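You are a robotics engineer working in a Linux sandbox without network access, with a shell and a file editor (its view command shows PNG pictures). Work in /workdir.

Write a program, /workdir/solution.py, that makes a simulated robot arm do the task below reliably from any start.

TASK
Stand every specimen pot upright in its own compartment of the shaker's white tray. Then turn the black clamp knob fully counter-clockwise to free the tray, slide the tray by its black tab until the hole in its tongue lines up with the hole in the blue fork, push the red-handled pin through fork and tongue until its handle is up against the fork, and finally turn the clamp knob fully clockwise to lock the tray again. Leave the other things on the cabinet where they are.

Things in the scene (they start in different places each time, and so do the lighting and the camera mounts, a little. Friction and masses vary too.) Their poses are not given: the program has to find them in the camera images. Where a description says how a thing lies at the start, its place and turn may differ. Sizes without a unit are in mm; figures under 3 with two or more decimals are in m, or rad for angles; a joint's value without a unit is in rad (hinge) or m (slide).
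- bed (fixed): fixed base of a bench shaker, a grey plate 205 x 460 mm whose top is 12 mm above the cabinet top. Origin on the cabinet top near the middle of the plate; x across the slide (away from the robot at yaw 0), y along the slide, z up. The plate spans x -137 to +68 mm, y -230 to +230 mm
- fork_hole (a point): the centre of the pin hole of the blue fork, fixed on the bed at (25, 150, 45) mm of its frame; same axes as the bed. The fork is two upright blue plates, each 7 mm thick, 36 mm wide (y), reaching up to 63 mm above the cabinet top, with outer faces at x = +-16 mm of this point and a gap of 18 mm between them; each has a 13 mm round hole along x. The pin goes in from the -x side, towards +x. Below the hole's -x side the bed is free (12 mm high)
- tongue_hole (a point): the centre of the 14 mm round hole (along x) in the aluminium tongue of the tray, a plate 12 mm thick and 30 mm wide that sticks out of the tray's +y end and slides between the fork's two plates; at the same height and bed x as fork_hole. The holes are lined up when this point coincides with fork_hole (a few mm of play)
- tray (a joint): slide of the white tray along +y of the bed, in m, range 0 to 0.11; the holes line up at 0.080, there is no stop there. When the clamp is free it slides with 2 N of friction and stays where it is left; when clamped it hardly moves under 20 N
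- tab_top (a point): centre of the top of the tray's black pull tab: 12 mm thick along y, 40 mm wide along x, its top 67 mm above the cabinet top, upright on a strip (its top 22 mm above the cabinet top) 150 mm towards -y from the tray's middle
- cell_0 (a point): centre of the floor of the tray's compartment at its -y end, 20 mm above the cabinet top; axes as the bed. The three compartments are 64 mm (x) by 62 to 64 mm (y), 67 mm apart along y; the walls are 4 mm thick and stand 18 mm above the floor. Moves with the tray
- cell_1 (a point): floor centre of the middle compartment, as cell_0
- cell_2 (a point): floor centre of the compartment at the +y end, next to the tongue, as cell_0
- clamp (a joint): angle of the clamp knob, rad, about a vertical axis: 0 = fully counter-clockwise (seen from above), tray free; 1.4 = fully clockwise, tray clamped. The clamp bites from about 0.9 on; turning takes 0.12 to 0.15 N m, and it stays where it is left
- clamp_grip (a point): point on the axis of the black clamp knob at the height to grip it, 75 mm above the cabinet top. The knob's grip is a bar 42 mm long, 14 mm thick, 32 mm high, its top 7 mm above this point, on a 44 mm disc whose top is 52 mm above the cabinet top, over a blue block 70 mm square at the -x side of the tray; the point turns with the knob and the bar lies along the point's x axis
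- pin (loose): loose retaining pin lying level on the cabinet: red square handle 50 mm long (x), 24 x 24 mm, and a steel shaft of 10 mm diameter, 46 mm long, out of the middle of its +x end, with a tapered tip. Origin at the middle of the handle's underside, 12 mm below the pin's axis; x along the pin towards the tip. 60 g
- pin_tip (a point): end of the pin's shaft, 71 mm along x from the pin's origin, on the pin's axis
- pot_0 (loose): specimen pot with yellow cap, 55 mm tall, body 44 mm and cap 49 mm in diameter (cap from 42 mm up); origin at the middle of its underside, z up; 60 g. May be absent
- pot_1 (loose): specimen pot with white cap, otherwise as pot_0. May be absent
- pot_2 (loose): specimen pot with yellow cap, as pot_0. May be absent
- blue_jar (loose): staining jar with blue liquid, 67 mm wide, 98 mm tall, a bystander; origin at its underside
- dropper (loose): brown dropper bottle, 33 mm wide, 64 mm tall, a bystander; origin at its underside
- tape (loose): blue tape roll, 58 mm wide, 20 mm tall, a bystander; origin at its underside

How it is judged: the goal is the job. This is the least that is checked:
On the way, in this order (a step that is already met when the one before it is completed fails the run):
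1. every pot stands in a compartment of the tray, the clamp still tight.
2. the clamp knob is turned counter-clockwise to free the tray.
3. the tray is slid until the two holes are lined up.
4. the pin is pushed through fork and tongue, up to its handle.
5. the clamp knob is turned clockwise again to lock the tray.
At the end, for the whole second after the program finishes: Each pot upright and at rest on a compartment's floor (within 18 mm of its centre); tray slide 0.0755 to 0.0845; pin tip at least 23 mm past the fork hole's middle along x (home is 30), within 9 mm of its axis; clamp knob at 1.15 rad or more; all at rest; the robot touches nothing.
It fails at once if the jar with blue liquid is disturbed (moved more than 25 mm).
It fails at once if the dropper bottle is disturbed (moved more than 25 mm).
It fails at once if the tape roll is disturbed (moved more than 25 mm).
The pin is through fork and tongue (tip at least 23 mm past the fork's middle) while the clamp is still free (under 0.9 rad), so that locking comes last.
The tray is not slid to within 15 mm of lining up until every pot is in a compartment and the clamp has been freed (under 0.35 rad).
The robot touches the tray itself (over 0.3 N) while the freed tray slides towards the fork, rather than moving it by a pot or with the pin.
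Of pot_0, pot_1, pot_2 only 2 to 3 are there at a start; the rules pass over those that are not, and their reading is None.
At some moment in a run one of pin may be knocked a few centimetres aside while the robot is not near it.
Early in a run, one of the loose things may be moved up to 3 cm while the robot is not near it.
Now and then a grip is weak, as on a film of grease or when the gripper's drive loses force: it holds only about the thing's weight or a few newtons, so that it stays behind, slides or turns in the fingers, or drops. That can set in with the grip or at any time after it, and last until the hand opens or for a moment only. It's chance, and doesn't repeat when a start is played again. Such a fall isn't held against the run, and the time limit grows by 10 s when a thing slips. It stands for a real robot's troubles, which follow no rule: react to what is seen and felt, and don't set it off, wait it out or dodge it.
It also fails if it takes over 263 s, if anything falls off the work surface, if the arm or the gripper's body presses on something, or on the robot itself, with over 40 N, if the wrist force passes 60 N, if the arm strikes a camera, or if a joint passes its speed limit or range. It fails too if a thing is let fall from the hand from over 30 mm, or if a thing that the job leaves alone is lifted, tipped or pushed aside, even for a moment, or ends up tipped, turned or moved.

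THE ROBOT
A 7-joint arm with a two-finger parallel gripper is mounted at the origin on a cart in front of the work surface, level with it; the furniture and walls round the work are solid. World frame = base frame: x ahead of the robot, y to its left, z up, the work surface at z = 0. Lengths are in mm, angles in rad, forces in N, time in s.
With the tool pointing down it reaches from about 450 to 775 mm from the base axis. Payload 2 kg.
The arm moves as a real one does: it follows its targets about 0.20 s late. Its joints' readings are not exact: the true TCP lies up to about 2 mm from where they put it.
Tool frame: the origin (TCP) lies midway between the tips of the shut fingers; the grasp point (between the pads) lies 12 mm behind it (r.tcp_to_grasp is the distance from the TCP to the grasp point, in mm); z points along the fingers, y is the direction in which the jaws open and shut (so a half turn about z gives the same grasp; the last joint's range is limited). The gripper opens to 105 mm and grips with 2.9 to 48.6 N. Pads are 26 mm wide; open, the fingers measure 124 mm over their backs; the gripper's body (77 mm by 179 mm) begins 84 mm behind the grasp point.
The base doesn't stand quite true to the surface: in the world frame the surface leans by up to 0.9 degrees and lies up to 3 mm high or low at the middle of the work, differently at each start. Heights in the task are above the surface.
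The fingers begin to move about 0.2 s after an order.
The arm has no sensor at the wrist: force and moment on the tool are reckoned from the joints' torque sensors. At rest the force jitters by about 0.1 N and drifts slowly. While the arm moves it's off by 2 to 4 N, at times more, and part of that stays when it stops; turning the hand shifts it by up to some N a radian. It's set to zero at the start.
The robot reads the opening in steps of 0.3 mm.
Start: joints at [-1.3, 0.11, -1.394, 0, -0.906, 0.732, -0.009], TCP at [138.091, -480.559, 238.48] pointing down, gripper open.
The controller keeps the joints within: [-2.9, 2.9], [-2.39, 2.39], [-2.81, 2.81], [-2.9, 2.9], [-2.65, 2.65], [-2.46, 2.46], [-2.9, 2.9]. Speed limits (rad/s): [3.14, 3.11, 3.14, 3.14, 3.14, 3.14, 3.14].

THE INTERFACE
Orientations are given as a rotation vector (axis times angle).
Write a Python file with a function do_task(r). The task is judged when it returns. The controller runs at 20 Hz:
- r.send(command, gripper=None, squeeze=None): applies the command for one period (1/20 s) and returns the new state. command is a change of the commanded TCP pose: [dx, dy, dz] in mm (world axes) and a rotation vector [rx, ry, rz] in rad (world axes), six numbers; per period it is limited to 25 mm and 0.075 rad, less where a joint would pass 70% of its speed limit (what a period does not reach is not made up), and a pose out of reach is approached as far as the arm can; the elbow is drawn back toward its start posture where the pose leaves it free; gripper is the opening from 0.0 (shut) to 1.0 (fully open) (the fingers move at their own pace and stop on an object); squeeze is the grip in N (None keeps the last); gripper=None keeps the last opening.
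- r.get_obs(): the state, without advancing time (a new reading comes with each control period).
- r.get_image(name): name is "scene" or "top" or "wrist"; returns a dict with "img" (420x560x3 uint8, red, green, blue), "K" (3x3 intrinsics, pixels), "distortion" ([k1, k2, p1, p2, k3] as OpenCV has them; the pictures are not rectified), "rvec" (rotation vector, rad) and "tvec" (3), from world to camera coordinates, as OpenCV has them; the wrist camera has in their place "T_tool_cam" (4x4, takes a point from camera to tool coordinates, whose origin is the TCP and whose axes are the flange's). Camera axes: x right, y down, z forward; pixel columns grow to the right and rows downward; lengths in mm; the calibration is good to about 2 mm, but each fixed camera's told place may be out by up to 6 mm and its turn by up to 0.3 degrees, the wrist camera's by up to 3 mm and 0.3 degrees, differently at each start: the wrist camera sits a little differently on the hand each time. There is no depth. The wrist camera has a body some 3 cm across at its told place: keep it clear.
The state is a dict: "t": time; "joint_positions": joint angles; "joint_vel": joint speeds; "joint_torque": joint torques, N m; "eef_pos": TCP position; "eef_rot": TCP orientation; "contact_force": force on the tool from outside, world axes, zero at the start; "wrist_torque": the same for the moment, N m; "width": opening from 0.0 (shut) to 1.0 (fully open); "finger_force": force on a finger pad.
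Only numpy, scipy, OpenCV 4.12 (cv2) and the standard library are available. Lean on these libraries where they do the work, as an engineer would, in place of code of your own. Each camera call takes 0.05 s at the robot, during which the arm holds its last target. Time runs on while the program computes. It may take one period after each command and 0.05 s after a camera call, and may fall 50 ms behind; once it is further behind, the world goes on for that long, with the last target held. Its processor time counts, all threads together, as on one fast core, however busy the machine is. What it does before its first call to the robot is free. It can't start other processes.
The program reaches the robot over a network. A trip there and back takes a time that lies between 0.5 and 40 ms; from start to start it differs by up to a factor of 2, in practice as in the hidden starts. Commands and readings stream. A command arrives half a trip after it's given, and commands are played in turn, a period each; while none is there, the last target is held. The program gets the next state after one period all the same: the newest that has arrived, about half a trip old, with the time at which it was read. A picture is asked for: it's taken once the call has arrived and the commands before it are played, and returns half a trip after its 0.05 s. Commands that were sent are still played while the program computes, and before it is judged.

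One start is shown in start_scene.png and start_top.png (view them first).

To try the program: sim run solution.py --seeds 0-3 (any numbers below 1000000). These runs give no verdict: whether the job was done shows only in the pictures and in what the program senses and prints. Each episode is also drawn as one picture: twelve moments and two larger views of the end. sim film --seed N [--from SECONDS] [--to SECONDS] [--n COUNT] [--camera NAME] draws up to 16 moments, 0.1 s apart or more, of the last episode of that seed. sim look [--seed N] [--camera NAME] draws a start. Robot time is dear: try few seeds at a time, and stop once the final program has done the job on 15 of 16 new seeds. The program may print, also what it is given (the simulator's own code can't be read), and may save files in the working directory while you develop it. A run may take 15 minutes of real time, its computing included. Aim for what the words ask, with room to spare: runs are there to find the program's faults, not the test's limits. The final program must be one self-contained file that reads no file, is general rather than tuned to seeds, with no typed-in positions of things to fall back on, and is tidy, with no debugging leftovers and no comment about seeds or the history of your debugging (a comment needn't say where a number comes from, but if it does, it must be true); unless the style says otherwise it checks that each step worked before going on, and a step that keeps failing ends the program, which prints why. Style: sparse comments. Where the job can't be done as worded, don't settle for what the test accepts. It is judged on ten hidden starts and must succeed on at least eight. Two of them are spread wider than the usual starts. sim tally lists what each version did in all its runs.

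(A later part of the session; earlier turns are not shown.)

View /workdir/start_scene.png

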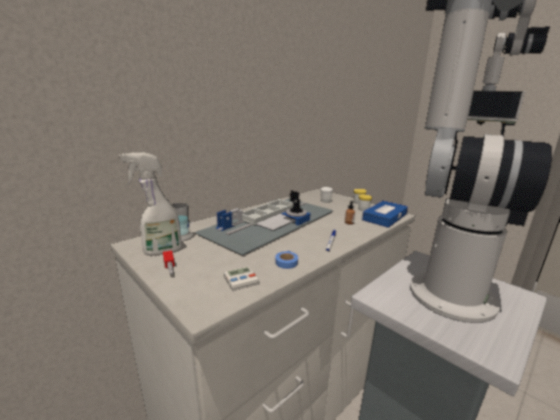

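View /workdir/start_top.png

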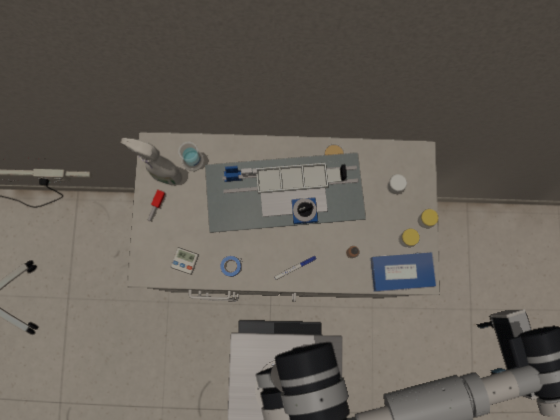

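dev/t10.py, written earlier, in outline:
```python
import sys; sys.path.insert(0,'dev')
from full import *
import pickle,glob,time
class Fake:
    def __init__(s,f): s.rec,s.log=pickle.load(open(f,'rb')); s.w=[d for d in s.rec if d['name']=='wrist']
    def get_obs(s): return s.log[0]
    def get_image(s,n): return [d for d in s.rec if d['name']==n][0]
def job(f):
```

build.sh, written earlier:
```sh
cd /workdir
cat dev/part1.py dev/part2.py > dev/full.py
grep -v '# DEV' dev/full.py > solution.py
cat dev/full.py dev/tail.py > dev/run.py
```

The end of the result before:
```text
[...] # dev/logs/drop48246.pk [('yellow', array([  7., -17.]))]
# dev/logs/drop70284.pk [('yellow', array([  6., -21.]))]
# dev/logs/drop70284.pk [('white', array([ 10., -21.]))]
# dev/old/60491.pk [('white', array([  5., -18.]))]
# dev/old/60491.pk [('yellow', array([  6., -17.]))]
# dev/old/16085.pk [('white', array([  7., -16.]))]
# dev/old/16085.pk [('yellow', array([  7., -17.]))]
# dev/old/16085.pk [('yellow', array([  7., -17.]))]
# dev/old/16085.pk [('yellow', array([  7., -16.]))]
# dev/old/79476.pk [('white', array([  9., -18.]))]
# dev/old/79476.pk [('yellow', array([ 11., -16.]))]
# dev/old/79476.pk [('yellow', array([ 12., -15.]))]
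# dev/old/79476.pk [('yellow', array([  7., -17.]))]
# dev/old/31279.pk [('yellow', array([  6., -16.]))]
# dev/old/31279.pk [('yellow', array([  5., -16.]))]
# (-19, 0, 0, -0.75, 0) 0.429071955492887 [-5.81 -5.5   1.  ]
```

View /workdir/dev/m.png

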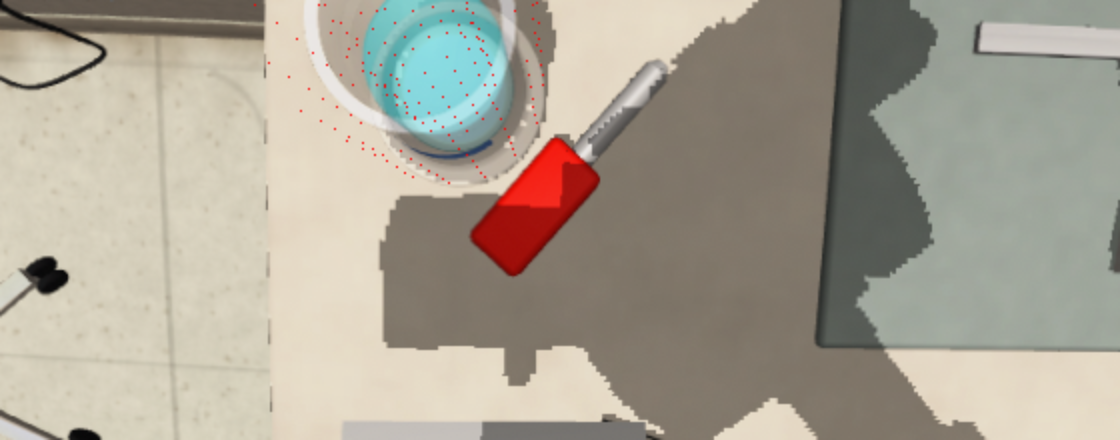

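```bash
cd /workdir; cat > dev/t13.py <<'E'
from t10 import *
r,j,V=job('dev/old/31279.pk'); j.note_pin_and_jar(View([d for d in r.rec if d['name']=='top'][-1])); j.pots=[]; j.slide=80; v=V[-1]
p=find_pin(v,j.bed,j.pin_xy,0); pin=flat(*p[:3]); cl=find_clutter(v,j.bed,p[:2],20); iv=np.linalg.inv(pin)
print(apply(iv,j.jar.mean(0)),apply(iv,j.bottle[-24:].mean(0)),apply(iv,j.bottle[:24].mean(0)))
for g in PIN_GRASPS:
    if g.along!=3 and g.dev[1]==0 or g.along==60:
        T=pin@g.approach; b=hand_boxes(g.opening)
        print(g.dev,reachable(j.bed@T),[round(min(clearance(raised(T,h),b,P) for h in range(0,280,40)),1) for P in (j.jar,j.bottle)],round(clearance(T,b,j.bottle),1),round(clearance(T,b,cl),1),round(clearance(T,b,j.low_things()),1))
E
python3 dev/t13.py | tail -32
```

```text
label 92.9 34.8 shifts [ 0.   0.  -3.   0.  -3.  -1.5 -3.  -3.   0.  -3. ] [-1.57  0.01 -1.55  0.01 -2.96 -1.5  -1.56 -3.01 -1.56 -3.01]
survey [-1.09 -1.02 -2.18] [-0.2   0.68  0.69] 40.68676620770046 [-0.34 -1.49  0.92] [ 0.07  0.15 -0.31 -0.06 -0.03] [0.89 0.95 0.9  0.96 0.93]
   t 1.62
[12.07 55.13 55.  ] [ 89.52 103.74  10.  ] [ 77.08 141.76 265.  ]
(-19, 0, 0, 0, 0) True [np.float64(0.0), np.float64(43.2)] 43.2 11.7 95.2
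(46, 0, 0, 0, 0) True [np.float64(0.0), np.float64(0.0)] 0.0 17.5 57.1
(-19, 0, 0, -0.25, 0) True [np.float64(0.0), np.float64(65.6)] 65.6 12.0 94.2
(-19, 0, 0, 0.25, 0) True [np.float64(0.0), np.float64(14.3)] 14.3 10.7 83.4
(60, 0, 0, 0, 0) True [np.float64(0.0), np.float64(0.0)] 0.0 25.7 47.7
(60, 3.141592653589793, 0, 0, 0) True [np.float64(0.0), np.float64(0.0)] 0.0 25.7 47.7
(46, 0, 0, -0.25, 0) True [np.float64(0.0), np.float64(7.2)] 7.2 17.0 56.1
(46, 0, 0, 0.25, 0) True [np.float64(4.8), np.float64(0.0)] 0.0 17.6 57.0
(-19, 0, 0, -0.5, 0) True [np.float64(0.0), np.float64(86.9)] 86.9 10.8 94.3
(-19, 0, 0, 0.5, 0) True [np.float64(0.0), np.float64(0.0)] 0.0 9.8 66.7
(60, 0, 0, -0.25, 0) True [np.float64(0.0), np.float64(0.0)] 0.0 24.3 46.7
(60, 0, 0, 0.25, 0) True [np.float64(8.3), np.float64(0.0)] 0.0 25.7 47.7
(60, 3.141592653589793, 0, -0.25, 0) True [np.float64(8.3), np.float64(0.0)] 0.0 25.7 47.7
(60, 3.141592653589793, 0, 0.25, 0) True [np.float64(0.0), np.float64(0.0)] 0.0 24.3 46.7
(46, 0, 0, 0.5, 0) True [np.float64(5.4), np.float64(0.0)] 0.0 17.0 54.4
(-19, 0, 0, -0.75, 0) True [np.float64(0.4), np.float64(87.2)] 87.2 11.4 95.3
(-19, 0, 0, 0.75, 0) True [np.float64(0.0), np.float64(0.0)] 0.0 9.1 46.8
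(60, 0, 0, 0.5, 0) True [np.float64(9.6), np.float64(0.0)] 0.0 24.5 46.3
(60, 3.141592653589793, 0, -0.5, 0) True [np.float64(9.6), np.float64(0.0)] 0.0 24.5 46.3
(46, 0, 0, 0.75, 0) True [np.float64(5.8), np.float64(0.0)] 0.0 17.4 26.0
(60, 0, 0, 0.75, 0) True [np.float64(9.9), np.float64(0.0)] 0.0 25.0 24.6
(60, 3.141592653589793, 0, -0.75, 0) True [np.float64(9.9), np.float64(0.0)] 0.0 25.0 24.6
```

```bash
cd /workdir && sh dev/build.sh; wc -l solution.py dev/part1.py dev/part2.py; cat dev/part1.py
```

```bash
cd /workdir && sed -n 1,480p dev/part2.py
```

```bash
cd /workdir && sed -n '481,$p' dev/part2.py
```

```text
  1254 solution.py
   502 dev/part1.py
   776 dev/part2.py
  2532 total
"""Load the shaker's tray with the pots, then free, slide, pin and lock it.

Lengths are in mm, angles in rad. Things are placed in the frame of the shaker's bed.
"""
import copy
import itertools

import cv2
import numpy as np
from scipy import ndimage
from scipy.optimize import least_squares
from scipy.spatial.transform import Rotation

DT = 0.05
JAW_SPAN = 105.0
WRIST_RANGE = 2.75
WRIST_ROWS = 195  # the hand hides the wrist picture below this row
VIEW_AHEAD = 85.0  # from the TCP to the middle of what the wrist camera sees
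DOWN = np.diag([-1.0, 1.0, -1.0, 1.0])
WORK_AREA = (-60, 0), (320, 520)

BED_TOP = 12.0
CELL_FLOOR, WALL_TOP = 20.0, 38.0
CELL_PITCH = 67.0
LINED_UP = 80.0
FORK_HOLE = np.array([25.0, 150.0, 45.0])
PIN_HOME = -16.0  # x of the handle's middle when it is up against the fork
KNOB = np.array([-100.0, -50.0])
CLAMP_FREE, CLAMP_LOCKED = 0.0, 1.4
CAP_RADIUS, POT_HEIGHT = 24.5, 55.0
CAP_GRIP = 47.7  # opening of the jaws on a cap
CARRY_HEIGHT = 122.0
LEAN = 0.8  # of the hand, from the axis of a lying pot that it stands up
LAY_BY = np.array([-75.0, 180.0])  # free part of the bed
PIN_TIP = 71.0


class Failure(Exception):
    pass


# Geometry

def pose(xyz=(0, 0, 0), rotvec=(0, 0, 0)):
    T = np.eye(4)
    T[:3, :3] = cv2.Rodrigues(np.array(rotvec, float))[0]
    T[:3, 3] = xyz
    return T


def flat(x, y, yaw=0.0, z=0.0):
    return pose((x, y, z), (0, 0, yaw))


def apply(T, points):
    return np.asarray(points, float) @ T[:3, :3].T + T[:3, 3]


def wrap(angle):
    return (angle + np.pi) % (2 * np.pi) - np.pi


def unit(angle):
    return np.array([np.cos(angle), np.sin(angle)])


def hand(xyz, yaw, pitch=0.0, roll=0.0):
    """Tool pose pointing down, with the wrist camera on the side that yaw points to."""
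    return pose(xyz, Rotation.from_euler("ZYX", [yaw, pitch, roll]).as_rotvec()) @ DOWN


def raised(T, height):
    return pose((0, 0, height)) @ T


def hand_coords(T):
    """Position, yaw, pitch and roll of a world pose; the yaw is the one the last joint can reach."""
    yaw, pitch, roll = Rotation.from_matrix((T @ DOWN)[:3, :3]).as_euler("ZYX")
    bearing = np.arctan2(T[1, 3], T[0, 3])
    return np.r_[T[:3, 3], bearing + wrap(yaw - bearing), pitch, roll]


def between(start, end, fractions):
    a, b = hand_coords(start), hand_coords(end)
    return [hand(q[:3], *q[3:]) for q in a + np.outer(fractions, b - a)]


def reachable(T):
    q = hand_coords(T)
    flange = apply(T, (0, 0, -330))
    return (abs(q[3] - np.arctan2(q[1], q[0])) < WRIST_RANGE
            and 370 < np.hypot(*flange[:2]) < 775 - 0.3 * max(q[2] - 130, 0))


# Outlines: rows of a point on an edge and the edge's direction

def line(a, b, count):
    a, b = np.array(a, float), np.array(b, float)
    points = np.linspace(a, b, count + 2)[1:-1]
    return np.hstack([points, np.tile((b - a) / np.linalg.norm(b - a), (count, 1))])


def rectangle(x0, x1, y0, y1, z, nx, ny):
    return np.vstack([line((x0, y, z), (x1, y, z), nx) for y in (y0, y1)]
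                     + [line((x, y0, z), (x, y1, z), ny) for x in (x0, x1)])


def circle(centre, z, radius, count=48):
    c, s = unit(np.arange(count) * 2 * np.pi / count)
    return np.c_[centre[0] + radius * c, centre[1] + radius * s, z + 0 * c, -s, c, 0 * c]


def placed(T, outline):
    return np.hstack([apply(T, outline[:, :3]), outline[:, 3:] @ T[:3, :3].T])


FORK_EDGES = np.vstack([rectangle(x, x + 7, 132, 168, 63, 4, 18) for x in (9, 34)])
BED_EDGES = np.vstack([FORK_EDGES, rectangle(-137, 68, -230, 230, 9.5, 20, 45),
                       rectangle(-135, -65, -85, -15, 35, 12, 12), circle(KNOB, 44, 33.2)])
TONGUE_EDGES = rectangle(19, 31, 115, 145, 60, 8, 10)
TRAY_EDGES = np.vstack([TONGUE_EDGES, rectangle(-36, 36, -102.5, 102.5, 38, 14, 30),
                        rectangle(-20, 20, -155.5, -144.5, 66, 10, 2)]
                       + [rectangle(-32, 32, y - 31.5, y + 31.5, 38, 10, 6) for y in (-67, 0, 67)])
HANDLE_EDGES = rectangle(-25, 25, -12, 12, 21.5, 18, 8)
SHAFT_EDGES = np.vstack([line((27, y, 12), (63, y, 12), 16) for y in (-5, 5)])
FALLEN_POT_EDGES = np.vstack(
    [line((0, y, 3), (0, y, 40), 12) for y in (-22, 22)] + [line((0, y, 43), (0, y, 54), 6) for y in (-24.5, 24.5)]
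    + [circle((0, 0), 54.5, 24, 32)] + [np.roll(circle((0, 0), z, r, 32), 7, 0)[:15] for z, r in ((0.5, 21.5), (42, 24.5))])


def fallen_pot(x, y, z, heading, rise):
    """Frame of a pot with its middle at x, y, z and its axis at a heading and rise; its x side is up."""
    return flat(x, y, heading + np.pi, z) @ pose(rotvec=(0, rise - np.pi / 2, 0)) @ pose((0, 0, -POT_HEIGHT / 2))


def tray_frame(slide):
    return flat(0, slide - 60)


def shaker_edges(slide):
    return np.vstack([BED_EDGES, placed(tray_frame(slide), TRAY_EDGES)])


# Vision

class View:
    """A picture and the world pose of the camera that took it."""

    def __init__(self, shot, tool=None):
        self.img = shot["img"].astype(np.float32)
        self.K = np.array(shot["K"], float)
        self.distortion = np.array(shot["distortion"], float)
        self.tool = tool
        if tool is None:
            self.rows = len(self.img) - 4
            self.cam = np.linalg.inv(pose(np.ravel(shot["tvec"]), np.ravel(shot["rvec"])))
        else:
            self.rows = WRIST_ROWS
            self.mount = np.array(shot["T_tool_cam"], float)
            self.cam = tool @ self.mount

    def calibrate(self, error):
        """Apply the mount's shift (3) and turn (3), and the lean of the hand on the arm (2)."""
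        bearing = flat(0, 0, np.arctan2(self.tool[1, 3], self.tool[0, 3]))
        tool = self.tool.copy()
        tool[:3, :3] = (pose(rotvec=apply(bearing, (*error[6:], 0))) @ tool)[:3, :3]
        self.cam = tool @ self.mount @ pose(error[:3], error[3:6])

    def project(self, points):
        local = (points - self.cam[:3, 3]) @ self.cam[:3, :3]
        zero = np.zeros(3)
        return cv2.projectPoints(local[:, None], zero, zero, self.K, self.distortion)[0][:, 0]

    def ray(self, pixel):
        xy = cv2.undistortPoints(np.array([[pixel]], float), self.K, self.distortion)[0, 0]
        return self.cam[:3, :3] @ np.r_[xy, 1]

    def trace(self, outline):
        """Pixels of an outline, its normals there, and which of them are in the picture."""
        uv = self.project(outline[:, :3])
        along = self.project(outline[:, :3] + outline[:, 3:]) - uv
        normal = along[:, ::-1] * (1, -1) / np.linalg.norm(along, axis=1, keepdims=True)
        seen = (uv > 4).all(1) & (uv < (self.img.shape[1] - 4, self.rows)).all(1)
        return uv, normal, seen

    def profile(self, uv, normal, reach):
        """Colour step and brightness every half pixel across an edge."""
        offsets = np.arange(-reach - 0.5, reach + 0.6, 0.5)
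        colour = 0
        for side in (-1, 0, 1):
            at = (uv + side * normal[:, ::-1] * (1, -1))[:, None] + offsets[:, None] * normal[:, None]
            colour += cv2.remap(self.img, at.astype(np.float32), None, cv2.INTER_LINEAR,
                                borderMode=cv2.BORDER_REPLICATE) / 3
        step = np.linalg.norm(colour[:, 2:] - colour[:, :-2], axis=2)
        return offsets[1:-1], step, colour.mean(2)[:, 1:-1] + 25

    def nearest_edges(self, uv, normal, reach):
        offsets, step, light = self.profile(uv, normal, reach + 0.5)
        a, b, c = step[:, :-2], step[:, 1:-1], step[:, 2:]
        offsets, contrast = offsets[1:-1], b / light[:, 1:-1]
        merit = np.sqrt(np.minimum(contrast, 0.5)) * np.exp(-(offsets / reach) ** 2)
        merit *= (b >= a) & (b > c) & (contrast > 0.035)
        best = np.arange(len(uv)), merit.argmax(1)
        a, b, c = a[best], b[best], c[best]
        return offsets[best[1]] + 0.25 * (a - c) / np.minimum(a - 2 * b + c, -1e-6), merit[best] > 0

    def contrast(self, outline):
        uv, normal, seen = self.trace(outline)
        if not seen.any():
            return 0.0
        _, step, light = self.profile(uv[seen], normal[seen], 0.5)
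        return np.minimum(step / light, 0.25).mean(1).sum() / len(outline)

    def support(self, outline, tolerance=1.0):
        """Share of the outline in the picture that lies on an edge."""
        uv, normal, seen = self.trace(outline)
        offset, found = self.nearest_edges(uv, normal, 2.0)
        return (seen & found & (np.abs(offset) < tolerance)).sum() / max(seen.sum(), 1)


class Plan:
    """A view redrawn from above, on the plane at height z of a frame."""

    def __init__(self, view, frame, z, centre, half, res):
        self.res, self.corner = res, np.subtract(centre, half)
        lift = np.array([[0, res, self.corner[0]], [res, 0, self.corner[1]], [0, 0, z], [0, 0, 1.0]])
        H = (np.linalg.inv(view.cam) @ frame @ lift)[:3]
        size = tuple(int(2 * h / res) + 1 for h in np.broadcast_to(half, 2)[::-1])
        u, v = cv2.initUndistortRectifyMap(view.K, view.distortion, np.linalg.inv(H), np.eye(3),
                                           size, cv2.CV_32FC1)
        self.seen = (u > 0) & (u < view.img.shape[1] - 1) & (v > 0) & (v < view.rows)
        self.log = np.log(cv2.remap(view.img, u, v, cv2.INTER_LINEAR, borderMode=cv2.BORDER_REPLICATE) + 8)

    def xy(self, indices):
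        return self.corner + self.res * np.asarray(indices)

    def grid(self):
        return self.xy(np.indices(self.seen.shape).transpose(1, 2, 0))

    def tint(self):
        """Red, green and blue on a log scale, relative to the commonest colour."""
        colours = self.log[self.seen]
        usual = np.median(colours - colours[:, :1], axis=0) + np.median(colours[:, 0])
        return (self.log - usual).transpose(2, 0, 1)

    def discs(self, channel, threshold):
        """Centres of cap-sized discs that stand out from their surroundings most of the way round."""
        def shifted(by):
            return cv2.warpAffine(channel, np.c_[np.eye(2), by / self.res], channel.shape[::-1],
                                  borderMode=cv2.BORDER_REPLICATE)
        steps = [shifted(20 * u) - shifted(29 * u) for u in unit(np.arange(24) * np.pi / 12).T]
        score = np.partition(steps, 5, axis=0)[5] * self.seen
        peaks = (score == ndimage.maximum_filter(score, int(30 / self.res))) & (score > threshold)
        return self.xy(np.argwhere(peaks)[np.argsort(-score[peaks])])


def largest_blob(mask):
    labels, count = ndimage.label(mask)
    if count == 0:
        return np.empty((0, 2))
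    return np.argwhere(labels == 1 + np.bincount(labels.ravel())[1:].argmax())


def fit(views, outline, start, spread, reaches, extra=lambda p: (), prior=None):
    """Adjust p until outline(p) lies on edges in all views; p is expected within spread of the prior."""
    p, spread = np.array(start, float), np.array(spread, float)
    prior = p if prior is None else prior
    for reach in reaches:
        edges, matches = outline(p), []
        for view in views:
            uv, normal, seen = view.trace(edges)
            offset, found = view.nearest_edges(uv, normal, reach)
            use = seen & found
            if use.any():
                weight = 1 / np.hypot(1, 3 * offset[use] / reach) / max(reach / 2, 1)
                matches.append((view, use, (uv + offset[:, None] * normal)[use], normal[use] * weight[:, None]))

        def residuals(x):
            q = prior + x * spread
            points = outline(q)[:, :3]
            gaps = [((view.project(points[use]) - uv) * n).sum(1) for view, use, uv, n in matches]
            return np.concatenate(gaps + [x, extra(q)])

        p = prior + spread * least_squares(residuals, (p - prior) / spread, method="dogbox", max_nfev=3).x
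    return p


def best_shift(view, frame, outline, reach):
    """The shift along the frame's x and y that puts an outline on the strongest edges."""
    shifts = itertools.product(np.arange(-reach, reach + 0.1, 1.5), repeat=2)
    return np.array(max(shifts, key=lambda d: view.contrast(placed(frame @ flat(*d), outline))))


def find_shaker(top):
    """Bed frame and tray slide as the top camera has them."""
    plan = Plan(top, np.eye(4), 25, (540, 0), (280, 460), 4)
    red, _, blue = plan.tint()
    blueness = np.clip(blue - red - 0.2, 0, 0.5)
    edginess = np.minimum(np.linalg.norm(np.gradient(plan.log, axis=(0, 1)), axis=(0, 3)), 0.1)
    grid = 4.0 * np.stack(np.mgrid[-70:71, -70:71], -1)
    best = []
    for yaw in np.arange(-0.6, 0.61, 0.02):
        local = grid @ flat(0, 0, yaw)[:2, :2]
        fork = (np.abs(local - FORK_HOLE[:2]) < (16, 20)).all(-1)
        block = (np.abs(local - KNOB) < 37).all(-1) & (np.linalg.norm(local - KNOB, axis=-1) > 34)
        outside = (np.abs(local - (-34.5, 0)) - (102.5, 230)).max(-1)
        fork, block, rim, plate = (m / m.sum() for m in (fork, block, np.abs(outside) < 2.5, outside < -10))
        score = cv2.filter2D(blueness, -1, fork + block - 2 * plate) + 8 * cv2.filter2D(edginess, -1, rim)
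        best.append((score.max(), *plan.xy(np.unravel_index(score.argmax(), score.shape)), yaw))

    def bed_at(p):
        return placed(flat(*p), BED_EDGES)

    p = max((fit([top], bed_at, guess[1:], (10, 10, 0.1), (3, 2, 2)) for guess in sorted(best)[-4:]),
            key=lambda p: top.support(bed_at(p), 0.6))
    slide = max(range(0, 112, 2), key=lambda s: top.contrast(placed(flat(*p) @ tray_frame(s), TRAY_EDGES)))
    p = fit([top], lambda p: placed(flat(*p[:3]), shaker_edges(p[3])), (*p, slide), (5, 5, 0.05, 5), (2, 1.5))
    if top.support(placed(flat(*p[:3]), BED_EDGES)) < 0.5:
        raise Failure("the shaker is not in the top picture")
    return flat(*p[:3]), p[3]


def fit_cap(view, frame, xy, height):
    """Centre and radius of a cap near xy, and the share of its rim that was seen."""
    def rim(p):
        return placed(frame, circle(p, height - 1.5, p[2]))
    reaches = (1.5, 1.5) if view.tool is None else (5, 3, 2, 1.5)
    p = fit([view], rim, (*xy, CAP_RADIUS), (10, 10, 2), reaches)
    return p[:2], p[2], view.support(rim(p), 0.5 if view.tool is None else 1.0)


def find_pots(view, frame, centre, half, floor=0.0):
    """Colour and centre of each upright pot in an area."""
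    plan = Plan(view, frame, floor + POT_HEIGHT, centre, half, 2)
    red, green, blue = plan.tint()
    pots = [("yellow", fit_cap(view, frame, xy, floor + POT_HEIGHT)[0])
            for xy in plan.discs((red + green) / 2 - blue, 0.4)]
    for xy in [*plan.discs(np.ascontiguousarray(blue), 0.06), *plan.discs(blue - red, 0.025)[:8], centre]:
        xy, radius, share = fit_cap(view, frame, xy, floor + POT_HEIGHT)
        if any(np.linalg.norm(xy - other) < 30 for _, other in pots):
            continue
        face = np.linalg.norm(plan.grid() - xy, axis=-1) < 16
        if not face.any() or abs(radius - CAP_RADIUS) > 2 or not -0.12 < np.median((blue - red)[face]) < 0.35:
            continue
        if share > (0.6 if view.tool is not None or np.ptp(blue[face]) < 0.1 else 0.8):
            pots.append(("white", xy))
    return pots


def find_handle(view, frame, centre, half, floor=0.0):
    """Middle and direction (either way) of the pin's red handle, or None."""
    plan = Plan(view, frame, floor + 22, centre, half, 1 if view.tool is not None else 2)
    red, green, blue = plan.log.transpose(2, 0, 1)
    points = plan.xy(largest_blob((red - np.maximum(green, blue) > 0.75) & plan.seen))
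    if len(points) * plan.res ** 2 < 600:
        return None
    long_axis = np.linalg.eigh(np.cov(points.T))[1][:, 1]
    return np.r_[points.mean(0), np.arctan2(long_axis[1], long_axis[0])]


def find_pin(view, frame, centre, floor):
    """Position, heading and height of the pin from a wrist view, or None."""
    handle = find_handle(view, frame, centre, 90, floor)
    if handle is None:
        return None

    def lying(p, edges):
        return placed(frame @ flat(*p), edges)

    p = fit([view], lambda p: lying(p, HANDLE_EDGES), (*handle, floor), (5, 5, 0.2, 20), (4, 3, 2, 1.5))
    p = max((p, p + (0, 0, np.pi, 0)), key=lambda p: view.support(lying(p, SHAFT_EDGES), 1.5)
            + 2 * view.contrast(lying(p, SHAFT_EDGES)))
    both = np.vstack([HANDLE_EDGES, SHAFT_EDGES])
    return np.r_[fit([view], lambda q: lying((*q, floor), both), p[:3], (2, 2, 0.05), (2, 1.5)), p[3]]


def find_arrivals(before, after, frame):
    """Middles of the pot-sized things that are in the second top picture but not the first, largest first."""
    old, new = (Plan(view, frame, 35, *WORK_AREA, 2) for view in (before, after))
    changed = np.abs(new.tint() - old.tint()).max(0) > 0.07
    busy = ndimage.gaussian_filter(np.minimum(np.linalg.norm(np.gradient(new.log, axis=(0, 1)), axis=(0, 3)), 0.06), 7)
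    score = ndimage.gaussian_filter(changed * 1.0, 7) * busy
    peaks = (score == ndimage.maximum_filter(score, 21)) & (score > 0.006)
    print("arrivals", new.xy(np.argwhere(peaks)).tolist(), score[peaks] * 1000)  # DEV
    return new.xy(np.argwhere(peaks)[np.argsort(-score[peaks])])


def without_tray(view, tray):
    """A copy of a view with the tray's walls painted out, so that their edges cannot pass for a pot's."""
    mask = np.zeros(view.img.shape[:2], np.uint8)
    walls = [((x, -102.5, 18), (x + 4, 102.5, 38)) for x in (-36, 32)]
    walls += [((-36, y - 2, 18), (36, y + 2, 38)) for y in (-100.5, -33.5, 33.5, 100.5)]
    for wall in walls:
        corners = view.project(apply(tray, list(itertools.product(*zip(*wall)))))
        cv2.fillConvexPoly(mask, cv2.convexHull(np.round(corners).astype(np.int32)), 1)
    mask = cv2.dilate(mask, np.ones((5, 5), np.uint8))
    clean = copy.copy(view)
    clean.img = cv2.inpaint(view.img.astype(np.uint8), mask, 2, cv2.INPAINT_TELEA).astype(np.float32)
    return clean


def find_fallen_pot(views, frame, tray, centre, floor):
    """Parameters for fallen_pot of a pot lying or leaning near centre, and the share of its outline seen."""
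    def outline(p):
        return placed(frame @ fallen_pot(*p), FALLEN_POT_EDGES)

    def share(p, views):
        return np.mean([view.support(outline(p)) for view in views])

    clean = [without_tray(view, frame @ tray) for view in views]
    guesses = {rise: [] for rise in (0.05, 0.4, 0.8, 1.2)}
    for heading in np.arange(0, 2 * np.pi, np.pi / 18):
        turned = flat(*centre, heading)
        plan = Plan(clean[0], frame @ turned, floor + 32, (0, 0), 63, 1.5)
        steps = [ndimage.gaussian_filter(np.minimum(np.linalg.norm(g, axis=2), 0.06), 0.7) * plan.seen
                 for g in np.gradient(plan.log, axis=(0, 1))]
        for rise in guesses:
            edges = placed(fallen_pot(0, 0, 0, 0, rise), FALLEN_POT_EDGES)
            cells = tuple(np.round(edges[:, :2] / 1.5 + 25).astype(int).T)
            score = 0
            for step, weight in zip(steps, edges[:, [4, 3]].T ** 2):
                kernel = np.zeros((51, 51))
                np.add.at(kernel, cells, weight)
                score += cv2.filter2D(step, -1, kernel)[26:-26, 26:-26]
            spot = plan.xy(np.add(np.unravel_index(score.argmax(), score.shape), 26))
            guesses[rise].append((score.max(), *apply(turned, (*spot, floor + 27 + 5 * rise)), heading, rise))
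    starts = [guess[1:] for group in guesses.values() for guess in sorted(group)[-4:]]
    fits = [fit(views, outline, start, (4, 4, 8, 0.15, 0.2), (6, 4, 3, 2)) for start in starts]
    best = max(fits, key=lambda p: share(p, views) + share(p, clean))
    print(sorted([(round(share(p, views), 2), round(share(p, clean), 2), p.round(1).tolist()) for p in fits], key=lambda x: -x[0] - x[1])[:4])  # DEV
    return best, share(best, views)


def find_clamp_angle(view, frame):
    """Angle of the clamp, read from the white stripe on the knob's bar."""
    plan = Plan(view, frame, 82, KNOB, 22, 0.5)
    light = plan.log.mean(2)

    def sample(angle, side):
        points = KNOB + np.outer(np.arange(6, 16), unit(angle)) + side * unit(angle + np.pi / 2)
        return ndimage.map_coordinates(light, ((points - plan.corner) / plan.res).T, order=1).mean()

    angle = max(np.arange(1.2, 3.7, 0.03), key=lambda a: sample(a, 0) - max(sample(a, -4), sample(a, 4)))
    if sample(angle, 0) - max(sample(angle, -4), sample(angle, 4)) < 0.2:
        raise Failure("the stripe on the clamp knob is not in the picture")
    stripe = rectangle(4, 19, -1.2, 1.2, 82.3, 16, 1)
    p = fit([view], lambda p: placed(frame @ flat(*p), stripe), (*KNOB, angle), (1, 1, 0.2), (1.5, 1.5))
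    return np.pi - p[2]


def column(centre, radius, top):
    return np.vstack([circle(centre, z, radius, 16)[:, :3] for z in np.arange(top, 0, -15)])


def find_jar(top, frame):
    plan = Plan(top, frame, 40, *WORK_AREA, 2)
    red, green, blue = plan.tint()
    cyan = (green - red > 0.2) & (np.abs(blue - green - 0.1) < 0.2) & (green > -0.3)
    liquid = largest_blob(ndimage.binary_opening(cyan, iterations=3))
    if len(liquid) == 0:
        return np.empty((0, 3))
    return np.vstack([column(plan.xy(liquid.mean(0)), radius, 100) for radius in (18, 36)])


def find_spray_bottle(top, scene, frame):
    """Points on the tall spray bottle, placed by its dark green label, which both fixed cameras see."""
    def greenness(plan):
        around = np.log(cv2.medianBlur(np.round(np.exp(plan.log) - 8).astype(np.uint8), 31) + 8.0)
        red, green, blue = (plan.log - around).transpose(2, 0, 1)
        return np.clip(np.minimum(green - red, 2 * (green - blue)) - 0.02, 0, 0.15) * (green < -0.1)

    above, side = (Plan(view, frame, 30, *WORK_AREA, 2) for view in (top, scene))
    score = ndimage.gaussian_filter(greenness(above), 6) * ndimage.gaussian_filter(greenness(side), 15)
    label = above.xy(np.unravel_index(score.argmax(), score.shape))
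    print("label", round(score.max() * 1e6, 1), round((score * (np.linalg.norm(above.grid() - label, axis=-1) > 60)).max() * 1e6, 1), end=" ")  # DEV
    if score.max() < 1e-6:
        return np.empty((0, 3))
    away = label - apply(np.linalg.inv(frame), scene.cam[:3, 3])[:2]
    bottle = flat(*label, np.arctan2(away[1], away[0]))
    heights = (0, 100, 130, 170, 200, 265)
    sections = (10, 10, 10, 22, 45, 50), (29, 28, 23, 18, 18, 18), (55, 55, 40, 25, 50, 50)
    rings = []
    for z in np.arange(265, 0, -15):
        side, depth, width = (np.interp(z, heights, s) for s in sections)
        rings.append(circle((0, 0), z, 1, 24)[:, :3] * (depth, width, 1) + (24, side, 0))
    return apply(bottle, np.vstack(rings))


def find_wall(top, frame):
    """World x, as the top camera has it, of the cabinet's back edge, where the wall begins."""
    plan = Plan(top, np.eye(4), 0, (frame[0, 3] + 200, 0), (120, 350), 2)
    light = np.median(plan.log.mean(2), axis=1)
    return plan.xy((np.diff(light).argmin(), 0))[0]


def find_clutter(view, frame, centre, height):
    """Points of strongly coloured things near centre, other than the red pin."""
    plan = Plan(view, frame, height, centre, 90, 2)
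    red, green, blue = plan.tint()
    coloured = (np.abs(blue - red) > 0.4) & ~ndimage.binary_dilation(red - green > 0.7, iterations=3)
    points = plan.xy(np.argwhere(ndimage.binary_opening(coloured & plan.seen)))
    return np.c_[points, np.full(len(points), height)]
```

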